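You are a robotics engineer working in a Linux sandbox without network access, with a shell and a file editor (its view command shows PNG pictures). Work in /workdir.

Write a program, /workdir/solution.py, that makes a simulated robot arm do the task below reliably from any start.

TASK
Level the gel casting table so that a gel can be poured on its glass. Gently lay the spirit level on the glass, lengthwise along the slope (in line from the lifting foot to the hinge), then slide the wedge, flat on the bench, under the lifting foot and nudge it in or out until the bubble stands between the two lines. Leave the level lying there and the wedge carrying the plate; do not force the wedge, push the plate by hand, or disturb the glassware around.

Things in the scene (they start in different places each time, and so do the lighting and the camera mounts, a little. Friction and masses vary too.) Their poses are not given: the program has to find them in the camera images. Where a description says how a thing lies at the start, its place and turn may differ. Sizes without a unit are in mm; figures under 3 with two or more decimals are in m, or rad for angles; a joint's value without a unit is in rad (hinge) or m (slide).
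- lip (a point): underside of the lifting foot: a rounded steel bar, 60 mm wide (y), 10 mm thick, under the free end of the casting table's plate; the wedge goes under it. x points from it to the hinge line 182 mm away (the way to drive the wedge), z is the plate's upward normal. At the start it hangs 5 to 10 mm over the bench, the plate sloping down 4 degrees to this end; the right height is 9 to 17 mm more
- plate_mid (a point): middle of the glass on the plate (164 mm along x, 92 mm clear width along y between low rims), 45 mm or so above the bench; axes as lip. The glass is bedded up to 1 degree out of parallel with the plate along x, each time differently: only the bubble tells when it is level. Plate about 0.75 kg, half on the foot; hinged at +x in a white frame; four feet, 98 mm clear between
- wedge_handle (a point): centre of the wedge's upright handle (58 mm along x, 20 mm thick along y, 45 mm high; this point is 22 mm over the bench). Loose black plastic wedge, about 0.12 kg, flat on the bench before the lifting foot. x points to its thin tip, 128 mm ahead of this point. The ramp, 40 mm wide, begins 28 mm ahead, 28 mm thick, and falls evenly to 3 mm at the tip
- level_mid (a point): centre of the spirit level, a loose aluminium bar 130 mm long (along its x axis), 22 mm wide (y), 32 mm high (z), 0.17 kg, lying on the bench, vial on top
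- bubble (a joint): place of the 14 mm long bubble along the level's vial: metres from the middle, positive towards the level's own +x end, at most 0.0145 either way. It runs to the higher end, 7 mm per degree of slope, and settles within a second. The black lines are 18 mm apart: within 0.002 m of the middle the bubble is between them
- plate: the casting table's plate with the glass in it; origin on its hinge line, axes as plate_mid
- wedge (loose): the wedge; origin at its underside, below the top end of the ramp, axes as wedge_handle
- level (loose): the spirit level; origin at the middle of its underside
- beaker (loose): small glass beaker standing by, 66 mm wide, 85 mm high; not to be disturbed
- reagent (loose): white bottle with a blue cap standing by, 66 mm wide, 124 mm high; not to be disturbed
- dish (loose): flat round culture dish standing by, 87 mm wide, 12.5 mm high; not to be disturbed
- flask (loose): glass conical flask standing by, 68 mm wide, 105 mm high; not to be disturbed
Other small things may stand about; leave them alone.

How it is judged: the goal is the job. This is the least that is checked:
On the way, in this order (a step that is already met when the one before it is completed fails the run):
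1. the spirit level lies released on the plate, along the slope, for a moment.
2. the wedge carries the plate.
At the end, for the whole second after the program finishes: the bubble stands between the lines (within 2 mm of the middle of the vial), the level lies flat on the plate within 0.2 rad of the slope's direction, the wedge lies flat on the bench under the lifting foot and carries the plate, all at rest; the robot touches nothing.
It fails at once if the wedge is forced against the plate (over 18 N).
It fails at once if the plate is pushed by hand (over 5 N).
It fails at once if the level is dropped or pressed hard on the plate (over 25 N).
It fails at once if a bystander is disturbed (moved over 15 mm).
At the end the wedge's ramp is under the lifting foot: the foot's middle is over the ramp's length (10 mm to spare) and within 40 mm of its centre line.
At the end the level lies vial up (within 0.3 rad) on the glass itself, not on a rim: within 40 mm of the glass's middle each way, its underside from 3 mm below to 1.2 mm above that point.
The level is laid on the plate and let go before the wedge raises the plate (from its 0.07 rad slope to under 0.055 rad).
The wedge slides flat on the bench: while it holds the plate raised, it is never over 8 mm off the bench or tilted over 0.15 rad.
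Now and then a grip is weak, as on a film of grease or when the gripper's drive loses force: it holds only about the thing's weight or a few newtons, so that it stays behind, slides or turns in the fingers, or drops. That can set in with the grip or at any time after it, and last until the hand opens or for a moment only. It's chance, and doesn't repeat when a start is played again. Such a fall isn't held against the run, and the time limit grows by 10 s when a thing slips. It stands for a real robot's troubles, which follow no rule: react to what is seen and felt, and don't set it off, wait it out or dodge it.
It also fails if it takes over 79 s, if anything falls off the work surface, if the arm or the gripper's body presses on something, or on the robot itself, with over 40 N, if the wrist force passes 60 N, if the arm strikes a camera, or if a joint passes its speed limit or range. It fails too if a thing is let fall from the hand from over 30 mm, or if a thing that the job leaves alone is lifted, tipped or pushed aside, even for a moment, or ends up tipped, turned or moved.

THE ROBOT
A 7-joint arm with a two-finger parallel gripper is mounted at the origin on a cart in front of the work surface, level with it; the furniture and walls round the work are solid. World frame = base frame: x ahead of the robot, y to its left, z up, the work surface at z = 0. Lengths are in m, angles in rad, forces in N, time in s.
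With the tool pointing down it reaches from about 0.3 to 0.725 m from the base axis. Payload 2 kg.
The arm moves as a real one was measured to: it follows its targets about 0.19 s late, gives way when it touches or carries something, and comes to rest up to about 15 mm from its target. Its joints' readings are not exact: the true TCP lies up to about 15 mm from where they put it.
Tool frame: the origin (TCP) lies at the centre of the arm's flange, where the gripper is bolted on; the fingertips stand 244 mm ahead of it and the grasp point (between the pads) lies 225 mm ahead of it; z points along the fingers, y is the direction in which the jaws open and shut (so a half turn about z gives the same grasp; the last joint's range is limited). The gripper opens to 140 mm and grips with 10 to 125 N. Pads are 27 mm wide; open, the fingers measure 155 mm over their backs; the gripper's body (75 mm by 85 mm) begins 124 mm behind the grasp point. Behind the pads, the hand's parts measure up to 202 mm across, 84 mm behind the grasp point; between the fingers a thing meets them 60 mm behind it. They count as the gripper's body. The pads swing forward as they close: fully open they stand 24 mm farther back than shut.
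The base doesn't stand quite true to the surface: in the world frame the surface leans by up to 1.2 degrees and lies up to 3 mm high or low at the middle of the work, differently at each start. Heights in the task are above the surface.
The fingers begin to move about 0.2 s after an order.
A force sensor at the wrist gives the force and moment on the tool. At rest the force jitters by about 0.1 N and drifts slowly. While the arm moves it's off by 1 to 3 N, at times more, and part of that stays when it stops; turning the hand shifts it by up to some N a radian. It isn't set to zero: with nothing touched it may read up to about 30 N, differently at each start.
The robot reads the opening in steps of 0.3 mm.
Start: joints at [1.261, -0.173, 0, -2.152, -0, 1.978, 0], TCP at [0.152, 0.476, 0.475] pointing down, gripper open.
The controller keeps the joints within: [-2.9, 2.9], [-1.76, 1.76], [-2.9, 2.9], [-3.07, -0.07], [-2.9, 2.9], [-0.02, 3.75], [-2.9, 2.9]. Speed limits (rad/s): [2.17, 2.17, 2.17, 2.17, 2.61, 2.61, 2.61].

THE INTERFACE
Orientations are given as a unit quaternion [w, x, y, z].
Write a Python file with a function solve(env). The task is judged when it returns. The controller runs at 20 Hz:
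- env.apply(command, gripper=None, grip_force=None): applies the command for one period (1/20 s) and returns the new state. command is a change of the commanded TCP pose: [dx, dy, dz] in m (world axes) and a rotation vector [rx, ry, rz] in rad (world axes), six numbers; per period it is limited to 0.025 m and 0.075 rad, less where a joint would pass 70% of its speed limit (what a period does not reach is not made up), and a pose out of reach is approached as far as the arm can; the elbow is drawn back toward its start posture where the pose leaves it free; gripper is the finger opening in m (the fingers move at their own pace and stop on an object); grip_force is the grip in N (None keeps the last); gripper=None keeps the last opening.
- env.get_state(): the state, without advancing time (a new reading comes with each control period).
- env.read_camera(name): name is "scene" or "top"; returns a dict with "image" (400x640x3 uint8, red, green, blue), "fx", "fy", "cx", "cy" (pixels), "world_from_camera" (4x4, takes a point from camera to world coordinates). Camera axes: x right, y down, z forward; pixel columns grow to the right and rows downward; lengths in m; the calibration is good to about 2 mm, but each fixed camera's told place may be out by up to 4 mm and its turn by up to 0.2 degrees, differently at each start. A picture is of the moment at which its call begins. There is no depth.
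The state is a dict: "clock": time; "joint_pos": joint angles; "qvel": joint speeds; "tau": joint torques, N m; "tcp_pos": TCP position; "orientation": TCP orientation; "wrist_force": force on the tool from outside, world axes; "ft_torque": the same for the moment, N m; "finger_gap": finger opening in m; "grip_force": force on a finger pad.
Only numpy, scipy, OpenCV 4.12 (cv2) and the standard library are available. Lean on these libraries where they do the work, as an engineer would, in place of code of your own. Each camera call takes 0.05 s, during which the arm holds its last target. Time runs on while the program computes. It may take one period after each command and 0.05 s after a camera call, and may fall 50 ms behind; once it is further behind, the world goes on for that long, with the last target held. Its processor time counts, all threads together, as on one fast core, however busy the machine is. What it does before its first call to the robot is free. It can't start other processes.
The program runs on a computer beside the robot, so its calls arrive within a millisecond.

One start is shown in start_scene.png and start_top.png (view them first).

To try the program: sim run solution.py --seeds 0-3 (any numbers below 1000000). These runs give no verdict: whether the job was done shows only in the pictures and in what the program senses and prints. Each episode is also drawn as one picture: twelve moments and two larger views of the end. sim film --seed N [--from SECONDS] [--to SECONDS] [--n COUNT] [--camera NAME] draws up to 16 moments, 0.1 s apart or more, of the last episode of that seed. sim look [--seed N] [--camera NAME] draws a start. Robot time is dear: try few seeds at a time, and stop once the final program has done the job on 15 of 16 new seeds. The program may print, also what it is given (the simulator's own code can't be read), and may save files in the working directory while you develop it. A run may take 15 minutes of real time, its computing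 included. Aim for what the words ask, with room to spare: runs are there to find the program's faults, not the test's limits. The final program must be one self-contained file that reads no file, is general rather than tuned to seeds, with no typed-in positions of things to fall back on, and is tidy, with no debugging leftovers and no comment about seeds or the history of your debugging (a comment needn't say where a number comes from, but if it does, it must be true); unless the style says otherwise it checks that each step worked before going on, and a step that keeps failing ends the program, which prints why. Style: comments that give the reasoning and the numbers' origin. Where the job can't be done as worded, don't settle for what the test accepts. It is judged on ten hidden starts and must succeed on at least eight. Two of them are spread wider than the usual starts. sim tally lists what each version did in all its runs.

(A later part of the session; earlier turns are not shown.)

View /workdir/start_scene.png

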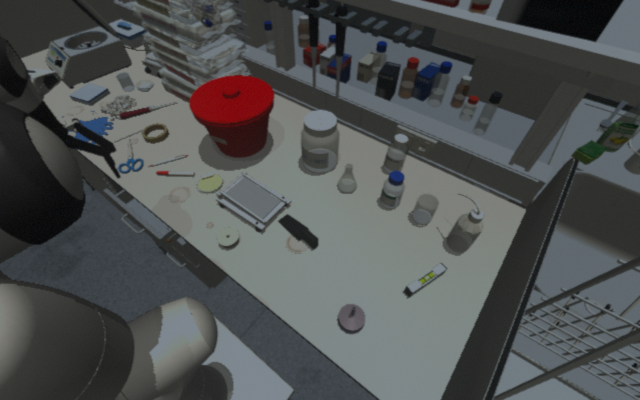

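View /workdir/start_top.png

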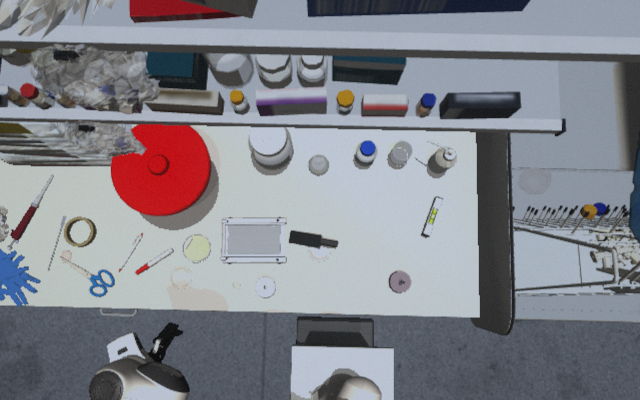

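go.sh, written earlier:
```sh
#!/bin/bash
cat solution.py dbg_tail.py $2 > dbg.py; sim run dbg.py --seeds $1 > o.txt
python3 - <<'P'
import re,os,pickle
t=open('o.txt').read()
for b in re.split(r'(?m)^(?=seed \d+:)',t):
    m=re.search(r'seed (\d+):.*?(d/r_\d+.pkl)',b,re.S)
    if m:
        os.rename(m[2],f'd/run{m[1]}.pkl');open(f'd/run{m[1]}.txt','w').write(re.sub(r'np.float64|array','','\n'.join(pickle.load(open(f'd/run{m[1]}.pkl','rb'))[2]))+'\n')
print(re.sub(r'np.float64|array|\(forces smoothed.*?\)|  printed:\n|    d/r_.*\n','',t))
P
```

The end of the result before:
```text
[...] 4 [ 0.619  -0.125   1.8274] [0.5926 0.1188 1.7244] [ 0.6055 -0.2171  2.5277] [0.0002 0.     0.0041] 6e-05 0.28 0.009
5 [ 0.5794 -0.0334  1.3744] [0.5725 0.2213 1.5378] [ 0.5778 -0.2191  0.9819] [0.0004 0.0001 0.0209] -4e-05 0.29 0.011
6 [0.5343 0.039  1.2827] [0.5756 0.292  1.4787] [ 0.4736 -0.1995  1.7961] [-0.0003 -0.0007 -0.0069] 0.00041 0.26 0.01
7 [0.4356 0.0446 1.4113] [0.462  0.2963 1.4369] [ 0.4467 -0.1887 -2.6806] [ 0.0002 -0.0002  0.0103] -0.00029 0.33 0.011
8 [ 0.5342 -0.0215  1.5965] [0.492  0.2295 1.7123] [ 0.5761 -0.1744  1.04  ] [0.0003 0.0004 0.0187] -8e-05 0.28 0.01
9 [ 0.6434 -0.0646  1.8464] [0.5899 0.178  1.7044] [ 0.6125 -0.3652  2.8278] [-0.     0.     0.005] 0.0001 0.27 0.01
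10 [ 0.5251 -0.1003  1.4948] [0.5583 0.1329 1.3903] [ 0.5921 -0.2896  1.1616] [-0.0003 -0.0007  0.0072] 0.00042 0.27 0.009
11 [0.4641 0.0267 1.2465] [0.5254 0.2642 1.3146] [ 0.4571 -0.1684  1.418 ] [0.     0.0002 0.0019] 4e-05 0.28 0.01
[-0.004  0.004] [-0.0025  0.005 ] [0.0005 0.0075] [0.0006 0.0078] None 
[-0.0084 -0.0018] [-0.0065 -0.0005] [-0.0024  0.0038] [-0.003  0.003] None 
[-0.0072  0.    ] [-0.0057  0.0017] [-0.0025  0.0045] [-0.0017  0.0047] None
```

```bash
cd /workdir; ./go.sh 0-2; cat d/run0.txt d/run1.txt
```

```text
seed 0: ran (46.95 s, 0.3 s of it while the program computed)
  peaks : {'wrist_N': 7.41, 'joint_speed': 0.67}
    The table is level: the bubble is -0.4 mm from the middle.
    END top ((-0.46), ([ 6.6, -2.9]), (-0.01))
    END scene ((-0.08), ([13.9, -3.6]), (-0.015))
    WEAK (31.1, 8.8, 19.6) (31.2, 5.6, 19.9) (31.4, 5.6, 19.9)
seed 1: ran (47.02 s, 0.32 s of it while the program computed)
  peaks : {'wrist_N': 7.34, 'joint_speed': 0.68}
    The table is level: the bubble is +0.4 mm from the middle.
    END top ((0.44), ([ 5. , -3.3]), (0.012))
    END scene ((-0.42), ([ 2.9, -7.9]), (0.02))
seed 2: ran (47.83 s, 0.28 s of it while the program computed)
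  peaks : {'wrist_N': 8.22, 'joint_speed': 0.7}
    The table is level: the bubble is -0.4 mm from the middle.
    END top ((-0.37), ([3.6, 0.2]), (-0.012))
    END scene ((-0.09), ([10.5,  3.3]), (-0.019))
seed 0 drawn, picture: /workdir/pics/film_19_0.png
seed 1 drawn, picture: /workdir/pics/film_19_1.png
seed 2 drawn, picture: /workdir/pics/film_19_2.png
3 run

  0.1 find_wedge -> [0.489  0.0067 1.9832] gap 140.0 gf 0 
  0.5 find_table -> [0.4342 0.2494 1.8132] gap 140.0 gf 0 
  2.5 find_fingertips -> [-0.004   0.0035] gap 0.0 gf 0 
  4.3 find_fingertips -> [0.0016 0.0068] gap 0.0 gf 0 
  4.3 sight_hand -> None gap 0.0 gf 0 None
 10.9 touch_down -> 0.13 gap 48.0 gf 3 
 12.9 pick_level -> True gap 20.5 gf 30 [ 0.533  -0.265  -3.0846]
 21.0 touch_down -> 60.33 gap 20.5 gf 30 
 21.0 carry_level -> True gap 20.5 gf 30 [ 0.533  -0.265  -3.0846]
 23.6 lay_level -> None gap 48.0 gf 0 (([ 0.0038, -0.0026]), (-0.018), (0.015))
 27.9 touch_down -> 5.1 gap 48.0 gf 2 
 30.4 grip_wedge -> None gap 19.3 gf 26 [ 0.533  -0.265  -3.0846]
 30.8 take_wedge -> None gap 19.3 gf 26 [ 0.533  -0.265  -3.0846]
 34.5 slide_wedge -> None gap 19.0 gf 31 ((68.3), ([-0.1804, -0.0012]), ([ 1.4, -5.9,  3.4]))
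 35.1 settled_bubble -> 14.82 gap 19.0 gf 31 
 36.5 slide_wedge -> None gap 19.0 gf 31 ((22.9), ([-0.1565, -0.0002]), ([ 1.6, -5.8,  2.5]))
 37.6 settled_bubble -> 5.37 gap 19.0 gf 31 
 38.5 slide_wedge -> None gap 19.0 gf 31 ((8.3), ([-0.1472,  0.0001]), ([ 1.8, -5.8,  2.9]))
 39.8 settled_bubble -> 0.5 gap 19.0 gf 31 
 40.1 slide_wedge -> None gap 19.0 gf 31 ((0.9), ([-0.1461,  0.0002]), ([ 1.5, -5.8,  2.6]))
 41.6 settled_bubble -> -0.41 gap 19.0 gf 31 
 42.9 settled_bubble -> -0.47 gap 55.9 gf 0 
 44.5 settled_bubble -> -0.43 gap 55.9 gf 0 
  0.1 find_wedge -> [0.4973 0.0215 1.7148] gap 140.0 gf 0 
  0.5 find_table -> [0.4661 0.2576 1.6377] gap 140.0 gf 0 
  2.6 find_fingertips -> [-0.0096  0.0088] gap 0.0 gf 0 
  4.4 find_fingertips -> [-0.0047  0.0127] gap 0.0 gf 0 
  4.4 sight_hand -> None gap 0.0 gf 0 None
 11.7 touch_down -> 4.85 gap 48.0 gf 0 
 13.8 pick_level -> True gap 21.2 gf 29 [ 0.6211 -0.223   2.2842]
 23.8 touch_down -> 59.58 gap 21.2 gf 28 
 23.8 carry_level -> True gap 21.2 gf 28 [ 0.6211 -0.223   2.2842]
 26.4 lay_level -> None gap 48.0 gf 0 (([ 0.002, -0.003]), (-0.003), (0.0147))
 30.6 touch_down -> 4.8 gap 48.0 gf 2 
 33.0 grip_wedge -> None gap 19.3 gf 27 [ 0.6211 -0.223   2.2842]
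 33.6 take_wedge -> None gap 19.3 gf 27 [ 0.6211 -0.223   2.2842]
 36.7 slide_wedge -> None gap 19.3 gf 27 ((59.0), ([-0.1803, -0.0013]), ([ 1.1, -6.4,  3.1]))
 37.3 settled_bubble -> 14.34 gap 19.3 gf 27 
 38.5 slide_wedge -> None gap 19.3 gf 27 ((22.1), ([-0.1571, -0.0002]), ([ 1.6, -6.3,  3. ]))
 40.0 settled_bubble -> 3.56 gap 19.3 gf 27 
 40.8 slide_wedge -> None gap 19.3 gf 27 ((5.5), ([-0.1499,  0.    ]), ([ 1.3, -5.5,  3.1]))
 41.7 settled_bubble -> 0.48 gap 19.3 gf 27 
 42.9 settled_bubble -> 0.48 gap 55.9 gf 0 
 44.5 settled_bubble -> 0.44 gap 55.9 gf 0
```

View /workdir/pics/film_19_1.png

```bash
cd /workdir; ./go.sh 4-11; sim tally | tail -3
```

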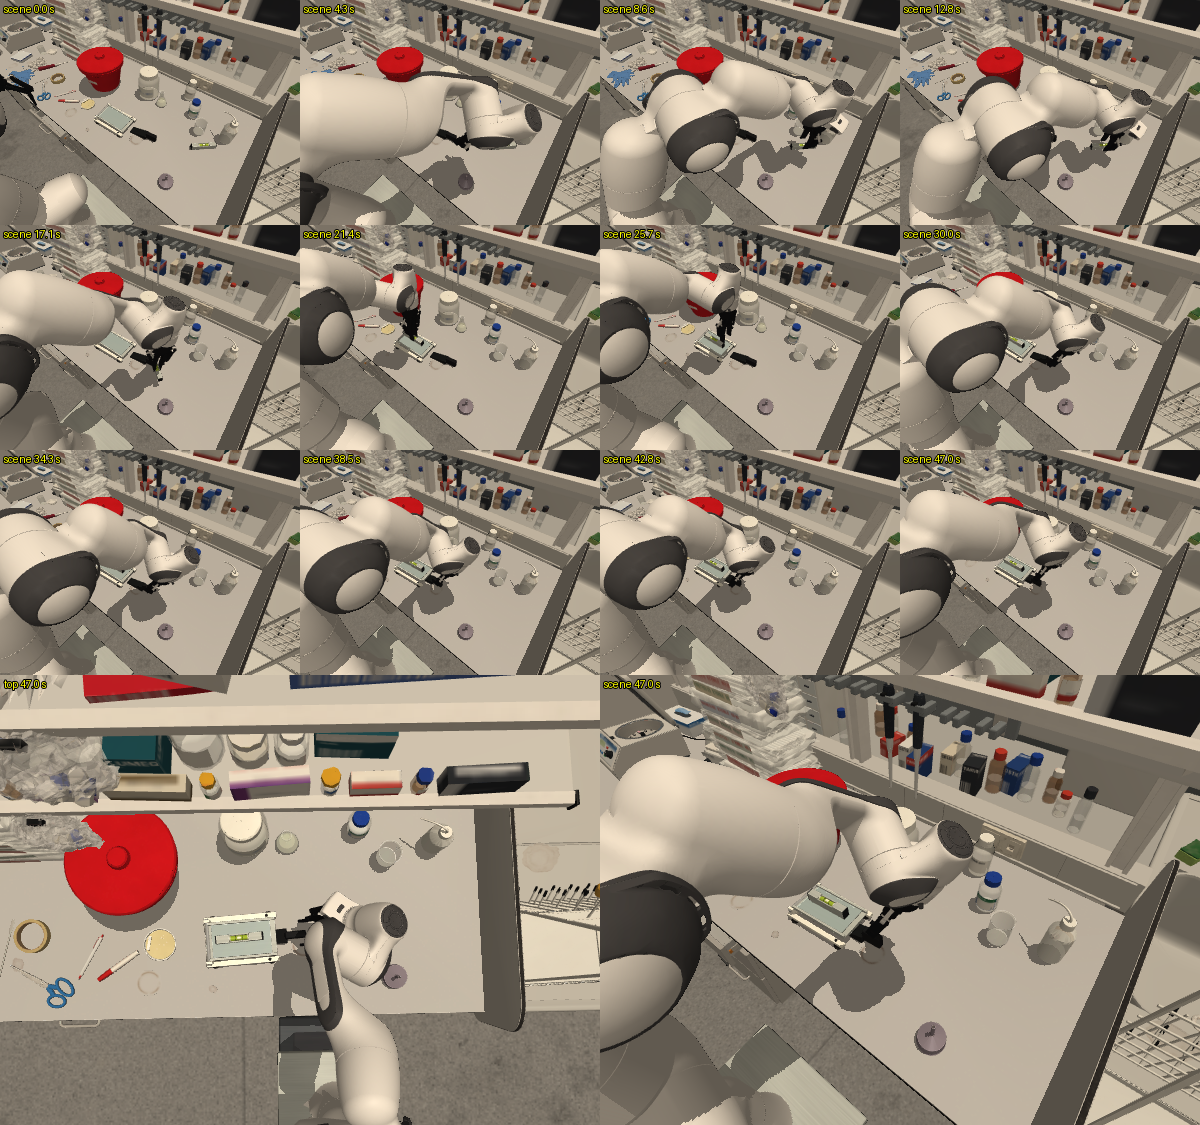

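```text
seed 4: ran (54.28 s, 0.33 s of it while the program computed)
  peaks : {'wrist_N': 8.1, 'joint_speed': 0.64}
    The table is level: the bubble is -0.8 mm from the middle.
    END top ((-0.79), ([ 7. , -0.1]), (0.008))
    END scene None
seed 5: ran (44.13 s, 0.33 s of it while the program computed)
  peaks : {'wrist_N': 7.59, 'joint_speed': 0.67}
    The table is level: the bubble is +0.6 mm from the middle.
    END top ((0.6), ([1.7, 0.1]), (0.01))
    END scene ((0.14), ([ 6.8, -2.8]), (-0.005))
seed 6: ran (73.8 s, 0.35 s of it while the program computed)
  peaks : {'wrist_N': 8.87, 'joint_speed': 0.69}
    The table is level: the bubble is +1.3 mm from the middle.
    END top ((1.36), ([-1.6, -2. ]), (0.008))
    END scene ((1.22), ([10.2, -6.5]), (-0.014))
seed 7: ran (69.28 s, 0.43 s of it while the program computed)
  peaks : {'wrist_N': 11.87, 'joint_speed': 0.7}
    The table is level: the bubble is +0.4 mm from the middle.
    END top ((0.4), ([ 5.8, -2.8]), (0.005))
    END scene ((1.09), ([ 8.9, -0.3]), (-0.016))
    WEAK (13.2, 0.0, 17.4) (13.3, 0.0, 1.3) (13.3, 0.0, 1.3)
seed 8: ran (45.65 s, 0.3 s of it while the program computed)
  peaks : {'wrist_N': 7.07, 'joint_speed': 0.68}
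    The table is level: the bubble is -0.1 mm from the middle.
    END top ((-0.14), ([ 5.1, -1.6]), (0.011))
    END scene ((-1.29), ([ 8.5, -7.2]), (0.004))
seed 9: ran (67.9 s, 0.35 s of it while the program computed)
  peaks : {'wrist_N': 8.46, 'joint_speed': 0.67}
    The table is level: the bubble is -0.8 mm from the middle.
    END top ((-0.8), ([6. , 0.8]), (-0.006))
    END scene None
seed 10: ran (49.63 s, 0.28 s of it while the program computed)
  peaks : {'wrist_N': 7.01, 'joint_speed': 0.64}
    The table is level: the bubble is +0.3 mm from the middle.
    END top ((0.29), ([-0.7, -0.1]), (0.009))
    END scene None
    WEAK (29.8, 7.2, 19.9) (31.0, 7.2, 19.9) (32.1, 7.2, 19.9)
seed 11: ran (43.59 s, 0.29 s of it while the program computed)
  peaks : {'wrist_N': 11.67, 'joint_speed': 0.7}
    The table is level: the bubble is +0.1 mm from the middle.
    END top ((0.2), ([ 0.4, -0.7]), (0.004))
    END scene ((0.19), ([-0.2, -0.1]), (-0.007))
seed 4 drawn, picture: /workdir/pics/film_27_4.png
seed 5 drawn, picture: /workdir/pics/film_27_5.png
seed 6 drawn, picture: /workdir/pics/film_27_6.png
seed 7 drawn, picture: /workdir/pics/film_27_7.png
seed 8 drawn, picture: /workdir/pics/film_27_8.png
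seed 9 drawn, picture: /workdir/pics/film_27_9.png
seed 10 drawn, picture: /workdir/pics/film_27_10.png
seed 11 drawn, picture: /workdir/pics/film_27_11.png
8 run

version 4, e2.py: 3 runs, on seeds 2-3,6; peak wrist force 2 N, highest fall 0 mm, largest shift of a thing to be left alone 0 mm
version 5, dbg.py: 11 runs, on seeds 0-2,4-11; peak wrist force 12 N, highest fall 2 mm, largest shift of a thing to be left alone 0 mm
The program as it stands hasn't run.
```

```bash
cd /workdir; for i in 4 6 7 9 10 11; do echo == $i; cut -c1-130 d/run$i.txt; done; grep -h touch_down d/run{2,5,8}.txt
```

```text
== 4
  0.1 find_wedge -> [ 0.619  -0.125   1.8274] gap 140.0 gf 0 
  0.5 find_table -> [0.5926 0.1188 1.7244] gap 140.0 gf 0 
  3.2 find_fingertips -> [-0.0082  0.0064] gap 0.0 gf 0 
  5.1 find_fingertips -> [-0.0046  0.0088] gap 0.0 gf 0 
  5.1 sight_hand -> None gap 0.0 gf 0 None
 12.0 touch_down -> 7.35 gap 48.0 gf 3 
 14.1 pick_level -> True gap 20.9 gf 29 [ 0.6055 -0.2171  2.5277]
 24.4 touch_down -> 58.69 gap 20.9 gf 29 
 24.4 carry_level -> True gap 20.9 gf 29 [ 0.6055 -0.2171  2.5277]
 27.1 lay_level -> None gap 48.0 gf 0 (([0.0043, 0.0007]), (-0.012), (0.0143))
 31.4 touch_down -> 6.85 gap 48.0 gf 1 
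 33.9 grip_wedge -> None gap 19.3 gf 26 [ 0.6055 -0.2171  2.5277]
 34.4 take_wedge -> None gap 19.3 gf 26 [ 0.6055 -0.2171  2.5277]
 37.9 slide_wedge -> None gap 19.3 gf 25 ((65.3), ([-0.1803, -0.0004]), ([ 1.5, -6.4,  2.8]))
 38.5 settled_bubble -> 14.33 gap 19.3 gf 25 
 39.7 slide_wedge -> None gap 19.3 gf 25 ((22.1), ([-0.1574,  0.    ]), ([ 1.5, -6. ,  3. ]))
 41.2 settled_bubble -> 5.55 gap 19.3 gf 25 
 42.0 slide_wedge -> None gap 19.3 gf 25 ((8.6), ([-0.1483,  0.0002]), ([ 1.2, -6.3,  3.3]))
 43.2 settled_bubble -> 1.05 gap 19.3 gf 25 
 43.8 slide_wedge -> None gap 19.3 gf 25 ((1.9), ([-0.1459,  0.0002]), ([ 1.8, -6.1,  2.8]))
 45.3 settled_bubble -> -1.16 gap 19.3 gf 25 
 48.4 slide_wedge -> None gap 19.3 gf 25 ((-2.1), ([-0.145 ,  0.0002]), ([-0.1, -2.4,  2.7]))
 49.0 settled_bubble -> -1.1 gap 19.3 gf 25 
 50.2 settled_bubble -> -0.79 gap 55.9 gf 0 
 51.8 settled_bubble -> -0.81 gap 55.9 gf 0 
== 6
  0.1 find_wedge -> [0.5343 0.039  1.2827] gap 140.0 gf 0 
  0.5 find_table -> [0.5756 0.292  1.4787] gap 140.0 gf 0 
  2.8 find_fingertips -> [-0.005  0.004] gap 0.0 gf 0 
  4.6 find_fingertips -> [-0.0005  0.0045] gap 0.0 gf 0 
  4.6 sight_hand -> None gap 0.0 gf 0 None
  9.0 touch_down -> 3.84 gap 48.0 gf 4 
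 11.2 pick_level -> True gap 20.5 gf 30 [ 0.4736 -0.1995  1.7961]
 19.5 touch_down -> 60.52 gap 20.5 gf 30 
 19.5 carry_level -> True gap 20.5 gf 30 [ 0.4736 -0.1995  1.7961]
 22.2 lay_level -> None gap 48.0 gf 0 (([-0.006, -0.001]), (-0.008), (0.0146))
 26.4 touch_down -> 7.16 gap 48.0 gf 3 
 28.8 grip_wedge -> None gap 19.3 gf 28 [ 0.4736 -0.1995  1.7961]
 29.5 take_wedge -> None gap 19.3 gf 28 [ 0.4736 -0.1995  1.7961]
 33.6 slide_wedge -> None gap 19.3 gf 29 ((75.8), ([-0.1804, -0.001 ]), ([-1. , -6.5,  2.8]))
 34.2 settled_bubble -> 14.65 gap 19.3 gf 29 
 35.7 slide_wedge -> None gap 19.3 gf 29 ((22.6), ([-0.1574, -0.0007]), ([-0.4, -6.3,  3. ]))
 36.3 settled_bubble -> 14.26 gap 19.3 gf 29 
 37.7 slide_wedge -> None gap 19.3 gf 29 ((22.0), ([-0.1351,  0.0004]), ([-0.9, -6.5,  3.2]))
 38.9 settled_bubble -> 3.42 gap 19.3 gf 29 
 39.7 slide_wedge -> None gap 19.3 gf 29 ((5.3), ([-0.1293,  0.0005]), ([-1.3, -6.7,  2.9]))
 40.9 settled_bubble -> -0.85 gap 19.3 gf 29 
 44.0 slide_wedge -> None gap 19.3 gf 28 ((-1.6), ([-0.1288,  0.0004]), ([-0.9, -3.1,  3. ]))
 44.6 settled_bubble -> -0.84 gap 19.3 gf 28 
 47.7 slide_wedge -> None gap 19.3 gf 28 ((-1.5), ([-0.1292,  0.0001]), ([-1.2,  2.3,  3.2]))
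 48.3 settled_bubble -> -0.84 gap 19.3 gf 28 
 49.0 slide_wedge -> None gap 19.3 gf 28 ((-1.5), ([-0.1303, -0.0003]), ([-1.3,  3.1,  2.9]))
 50.2 settled_bubble -> 1.05 gap 19.3 gf 28 
 53.3 slide_wedge -> None gap 19.3 gf 28 ((1.9), ([-0.1307, -0.0005]), ([-2.8, -1. ,  4.1]))
 53.9 settled_bubble -> 1.06 gap 19.3 gf 28 
 55.1 settled_bubble -> 1.02 gap 55.9 gf 0 
 56.7 grip_wedge -> None gap 19.3 gf 25 [ 0.4736 -0.1995  1.7961]
 57.3 settled_bubble -> 1.09 gap 19.3 gf 25 
 60.4 slide_wedge -> None gap 19.3 gf 26 ((2.0), ([-0.1297, -0.0009]), ([-2.2, -6.2,  3.8]))
 61.0 settled_bubble -> 1.08 gap 19.3 gf 26 
 62.2 settled_bubble -> 1.06 gap 55.9 gf 0 
 64.5 grip_wedge -> None gap 19.3 gf 26 [ 0.4736 -0.1995  1.7961]
 65.1 settled_bubble -> 1.16 gap 19.3 gf 26 
 67.9 slide_wedge -> None gap 19.3 gf 27 ((2.1), ([-0.1278, -0.0034]), ([ 2.7, -1.7,  2. ]))
 68.5 settled_bubble -> 1.04 gap 19.3 gf 27 
 69.7 settled_bubble -> 1.32 gap 55.9 gf 0 
 71.2 settled_bubble -> 1.35 gap 55.9 gf 0 
== 7
  0.1 find_wedge -> [0.4356 0.0446 1.4113] gap 140.0 gf 0 
  0.5 find_table -> [0.462  0.2963 1.4372] gap 140.0 gf 0 
  2.5 find_fingertips -> [-0.0054  0.0038] gap 0.0 gf 0 
  4.4 find_fingertips -> [0.0015 0.0085] gap 0.0 gf 0 
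  4.4 sight_hand -> None gap 0.0 gf 0 None
 10.4 touch_down -> -3.84 gap 48.0 gf 5 
 12.7 pick_level -> True gap 20.5 gf 30 [ 0.4467 -0.1887 -2.6806]
 13.3 carry_level -> False gap 1.3 gf 0 [ 0.4467 -0.1887 -2.6806]
 17.2 find_wedge -> [0.4356 0.0446 1.4113] gap 48.0 gf 0 
 17.2 find_level_again -> None gap 48.0 gf 0 [ 0.4407 -0.1838 -2.6857]
 24.0 touch_down -> -3.84 gap 48.0 gf 4 
 26.2 pick_level -> True gap 20.5 gf 30 [ 0.4407 -0.1838 -2.6857]
 34.1 touch_down -> 55.55 gap 20.5 gf 30 
 34.1 carry_level -> True gap 20.5 gf 30 [ 0.4407 -0.1838 -2.6857]
 36.8 lay_level -> None gap 48.0 gf 0 (([ 0.0027, -0.0027]), (-0.004), (0.0145))
 40.5 touch_down -> 3.02 gap 48.0 gf 5 
 42.9 grip_wedge -> None gap 19.0 gf 28 [ 0.4407 -0.1838 -2.6857]
 43.3 take_wedge -> None gap 19.0 gf 28 [ 0.4407 -0.1838 -2.6857]
 46.9 slide_wedge -> None gap 19.0 gf 29 ((72.6), ([-0.1804,  0.0012]), ([-1.3, -4.9,  2.8]))
 47.5 settled_bubble -> 14.8 gap 19.0 gf 29 
 48.9 slide_wedge -> None gap 19.0 gf 29 ((22.8), ([-0.1567, -0.0002]), ([-0.9, -5.2,  3.4]))
 50.4 settled_bubble -> 1.17 gap 19.0 gf 29 
 51.0 slide_wedge -> None gap 19.0 gf 29 ((2.1), ([-0.153, -0.   ]), ([-1. , -5.3,  2.9]))
 52.5 settled_bubble -> -1.29 gap 19.0 gf 29 
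 55.6 slide_wedge -> None gap 19.0 gf 29 ((-2.3), ([-0.1522, -0.0002]), ([-1. ,  0.5,  2.9]))
 56.2 settled_bubble -> -1.26 gap 19.0 gf 29 
 57.4 settled_bubble -> -1.26 gap 55.9 gf 0 
 59.0 grip_wedge -> None gap 19.3 gf 25 [ 0.4407 -0.1838 -2.6857]
 59.6 settled_bubble -> -1.29 gap 19.3 gf 25 
 62.7 slide_wedge -> None gap 19.3 gf 25 ((-2.3), ([-0.1537, -0.0012]), ([-0.6,  2.2,  2.9]))
 63.9 settled_bubble -> 0.01 gap 19.3 gf 25 
 65.1 settled_bubble -> 0.22 gap 55.9 gf 0 
 66.7 settled_bubble -> 0.42 gap 55.9 gf 0 
== 9
  0.1 find_wedge -> [ 0.6434 -0.0646  1.8464] gap 140.0 gf 0 
  0.5 find_table -> [0.5899 0.178  1.7046] gap 140.0 gf 0 
  3.0 find_fingertips -> [0.0013 0.0068] gap 0.0 gf 0 
  4.9 find_fingertips -> [0.0054 0.0088] gap 0.0 gf 0 
  4.9 sight_hand -> None gap 0.0 gf 0 None
 11.9 touch_down -> 9.79 gap 48.0 gf 3 
 14.0 pick_level -> True gap 21.2 gf 29 [ 0.6125 -0.3652  2.8278]
 24.4 touch_down -> 60.42 gap 21.2 gf 28 
 24.4 carry_level -> True gap 21.2 gf 28 [ 0.6125 -0.3652  2.8278]
 27.1 lay_level -> None gap 48.0 gf 0 (([0.0029, 0.0019]), (-0.019), (0.0146))
 31.5 touch_down -> 3.3 gap 48.0 gf 1 
 34.1 grip_wedge -> None gap 19.3 gf 27 [ 0.6125 -0.3652  2.8278]
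 34.9 take_wedge -> None gap 19.3 gf 28 [ 0.6125 -0.3652  2.8278]
 38.5 slide_wedge -> None gap 19.3 gf 27 ((71.2), ([-0.1804, -0.0001]), ([ 1. , -4.2,  2.7]))
 39.1 settled_bubble -> 14.62 gap 19.3 gf 27 
 40.4 slide_wedge -> None gap 19.3 gf 27 ((22.6), ([-0.1575,  0.    ]), ([ 0.5, -4.3,  3.4]))
 41.6 settled_bubble -> 10.13 gap 19.3 gf 27 
 42.7 slide_wedge -> None gap 19.3 gf 27 ((15.6), ([-0.1413,  0.0002]), ([ 0.8, -4.3,  2.9]))
 43.9 settled_bubble -> 1.65 gap 19.3 gf 27 
 44.5 slide_wedge -> None gap 19.3 gf 27 ((3.0), ([-0.1378,  0.0002]), ([ 0.7, -4.5,  3.1]))
 45.4 settled_bubble -> -0.9 gap 19.3 gf 27 
 48.5 slide_wedge -> None gap 19.3 gf 27 ((-1.6), ([-0.1373,  0.0001]), ([-0.3, -0.6,  3.3]))
 49.1 settled_bubble -> -1.06 gap 19.3 gf 27 
 51.2 slide_wedge -> None gap 19.3 gf 27 ((-1.9), ([-0.1388,  0.    ]), ([-0.2,  1.9,  3.4]))
 52.4 settled_bubble -> 0.67 gap 19.3 gf 27 
 55.5 slide_wedge -> None gap 19.3 gf 27 ((1.2), ([-0.1392,  0.    ]), ([-0.9, -1.3,  3. ]))
 56.1 settled_bubble -> 0.63 gap 19.3 gf 27 
 57.6 slide_wedge -> None gap 19.3 gf 27 ((1.1), ([-0.1385, -0.    ]), ([ 0.5, -4. ,  1.6]))
 58.8 settled_bubble -> -0.9 gap 19.3 gf 27 
 61.9 slide_wedge -> None gap 19.3 gf 27 ((-1.6), ([-0.1378, -0.0001]), ([0.9, 0.1, 2.4]))
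 62.5 settled_bubble -> -0.91 gap 19.3 gf 27 
 63.7 settled_bubble -> -0.85 gap 55.9 gf 0 
 65.3 settled_bubble -> -0.79 gap 55.9 gf 0 
== 10
  0.1 find_wedge -> [ 0.5251 -0.1003  1.4948] gap 140.0 gf 0 
  0.5 find_table -> [0.5583 0.1329 1.3903] gap 140.0 gf 0 
  3.1 find_fingertips -> [-0.003  0.008] gap 0.0 gf 0 
  4.9 find_fingertips -> [0.0015 0.01  ] gap 0.0 gf 0 
  4.9 sight_hand -> None gap 0.0 gf 0 None
 10.1 touch_down -> 1.46 gap 48.0 gf 4 
 12.3 pick_level -> True gap 20.5 gf 30 [ 0.5921 -0.2896  1.1616]
 20.5 touch_down -> 58.8 gap 20.5 gf 30 
 20.5 carry_level -> True gap 20.5 gf 30 [ 0.5921 -0.2896  1.1616]
 23.0 lay_level -> None gap 48.0 gf 0 (([-0.003 ,  0.0002]), (0.002), (0.0143))
 27.2 touch_down -> 4.31 gap 48.0 gf 2 
 29.7 grip_wedge -> None gap 19.6 gf 10 [ 0.5921 -0.2896  1.1616]
 30.1 take_wedge -> None gap 19.9 gf 7 [ 0.5921 -0.2896  1.1616]
 33.5 slide_wedge -> None gap 19.3 gf 26 ((57.4), ([-0.1804, -0.0016]), ([-1.4, -4.7,  3.2]))
 34.1 settled_bubble -> 14.46 gap 19.3 gf 26 
 35.5 slide_wedge -> None gap 19.3 gf 26 ((22.3), ([-0.1574, -0.0011]), ([-0.7, -4.6,  3.2]))
 36.7 settled_bubble -> 3.31 gap 19.3 gf 26 
 37.4 slide_wedge -> None gap 19.3 gf 26 ((5.1), ([-0.1515, -0.0003]), ([-0.5, -4.2,  3.3]))
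 38.9 settled_bubble -> -0.72 gap 19.3 gf 26 
 42.0 slide_wedge -> None gap 19.3 gf 26 ((-1.3), ([-0.1505, -0.0001]), ([-0.3,  0.6,  3.1]))
 42.6 settled_bubble -> -0.66 gap 19.3 gf 26 
 43.5 slide_wedge -> None gap 19.3 gf 26 ((-1.2), ([-0.1513, -0.0001]), ([-0. ,  1.7,  3. ]))
 44.4 settled_bubble -> -0.19 gap 19.3 gf 26 
 45.6 settled_bubble -> 0.15 gap 55.9 gf 0 
 47.1 settled_bubble -> 0.32 gap 55.9 gf 0 
== 11
  0.1 find_wedge -> [0.4641 0.0267 1.2465] gap 140.0 gf 0 
  0.5 find_table -> [0.5254 0.2642 1.3148] gap 140.0 gf 0 
  2.7 find_fingertips -> [-0.0124  0.0022] gap 0.0 gf 0 
  4.6 find_fingertips -> [-0.007  0.005] gap 0.0 gf 0 
  4.6 sight_hand -> None gap 0.0 gf 0 None
  9.2 touch_down -> -0.61 gap 48.0 gf 4 
 11.4 pick_level -> True gap 20.5 gf 30 [ 0.4571 -0.1684  1.418 ]
 20.1 touch_down -> 49.13 gap 20.5 gf 30 
 20.1 carry_level -> True gap 20.5 gf 30 [ 0.4571 -0.1684  1.418 ]
 22.8 lay_level -> None gap 48.0 gf 0 (([-0.0027, -0.0004]), (-0.003), (0.0147))
 26.8 touch_down -> 1.39 gap 48.0 gf 5 
 29.2 grip_wedge -> None gap 19.0 gf 29 [ 0.4571 -0.1684  1.418 ]
 29.6 take_wedge -> None gap 19.0 gf 29 [ 0.4571 -0.1684  1.418 ]
 33.1 slide_wedge -> None gap 19.0 gf 29 ((65.9), ([-0.1803, -0.0018]), ([-1.1, -5.8,  3. ]))
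 33.7 settled_bubble -> 14.56 gap 19.0 gf 29 
 35.0 slide_wedge -> None gap 19.0 gf 29 ((22.5), ([-0.1575, -0.0001]), ([-0.7, -5.2,  3. ]))
 36.2 settled_bubble -> 3.66 gap 19.0 gf 29 
 37.1 slide_wedge -> None gap 19.0 gf 29 ((5.7), ([-0.1511,  0.0002]), ([-1.1, -6.2,  2.4]))
 38.3 settled_bubble -> -0.06 gap 19.0 gf 29 
 39.5 settled_bubble -> -0.12 gap 55.9 gf 0 
 41.1 settled_bubble -> 0.13 gap 55.9 gf 0 
 10.6 touch_down -> -3.99 gap 48.0 gf 3 
 21.1 touch_down -> 56.41 gap 20.5 gf 30 
 28.0 touch_down -> 2.61 gap 48.0 gf 3 
 10.4 touch_down -> -5.35 gap 48.0 gf 2 
 20.3 touch_down -> 55.95 gap 20.5 gf 31 
 27.0 touch_down -> 0.87 gap 48.0 gf 2 
  9.8 touch_down -> 1.56 gap 48.0 gf 3 
 19.9 touch_down -> 54.6 gap 20.5 gf 31 
 27.1 touch_down -> 3.97 gap 48.0 gf 3
```

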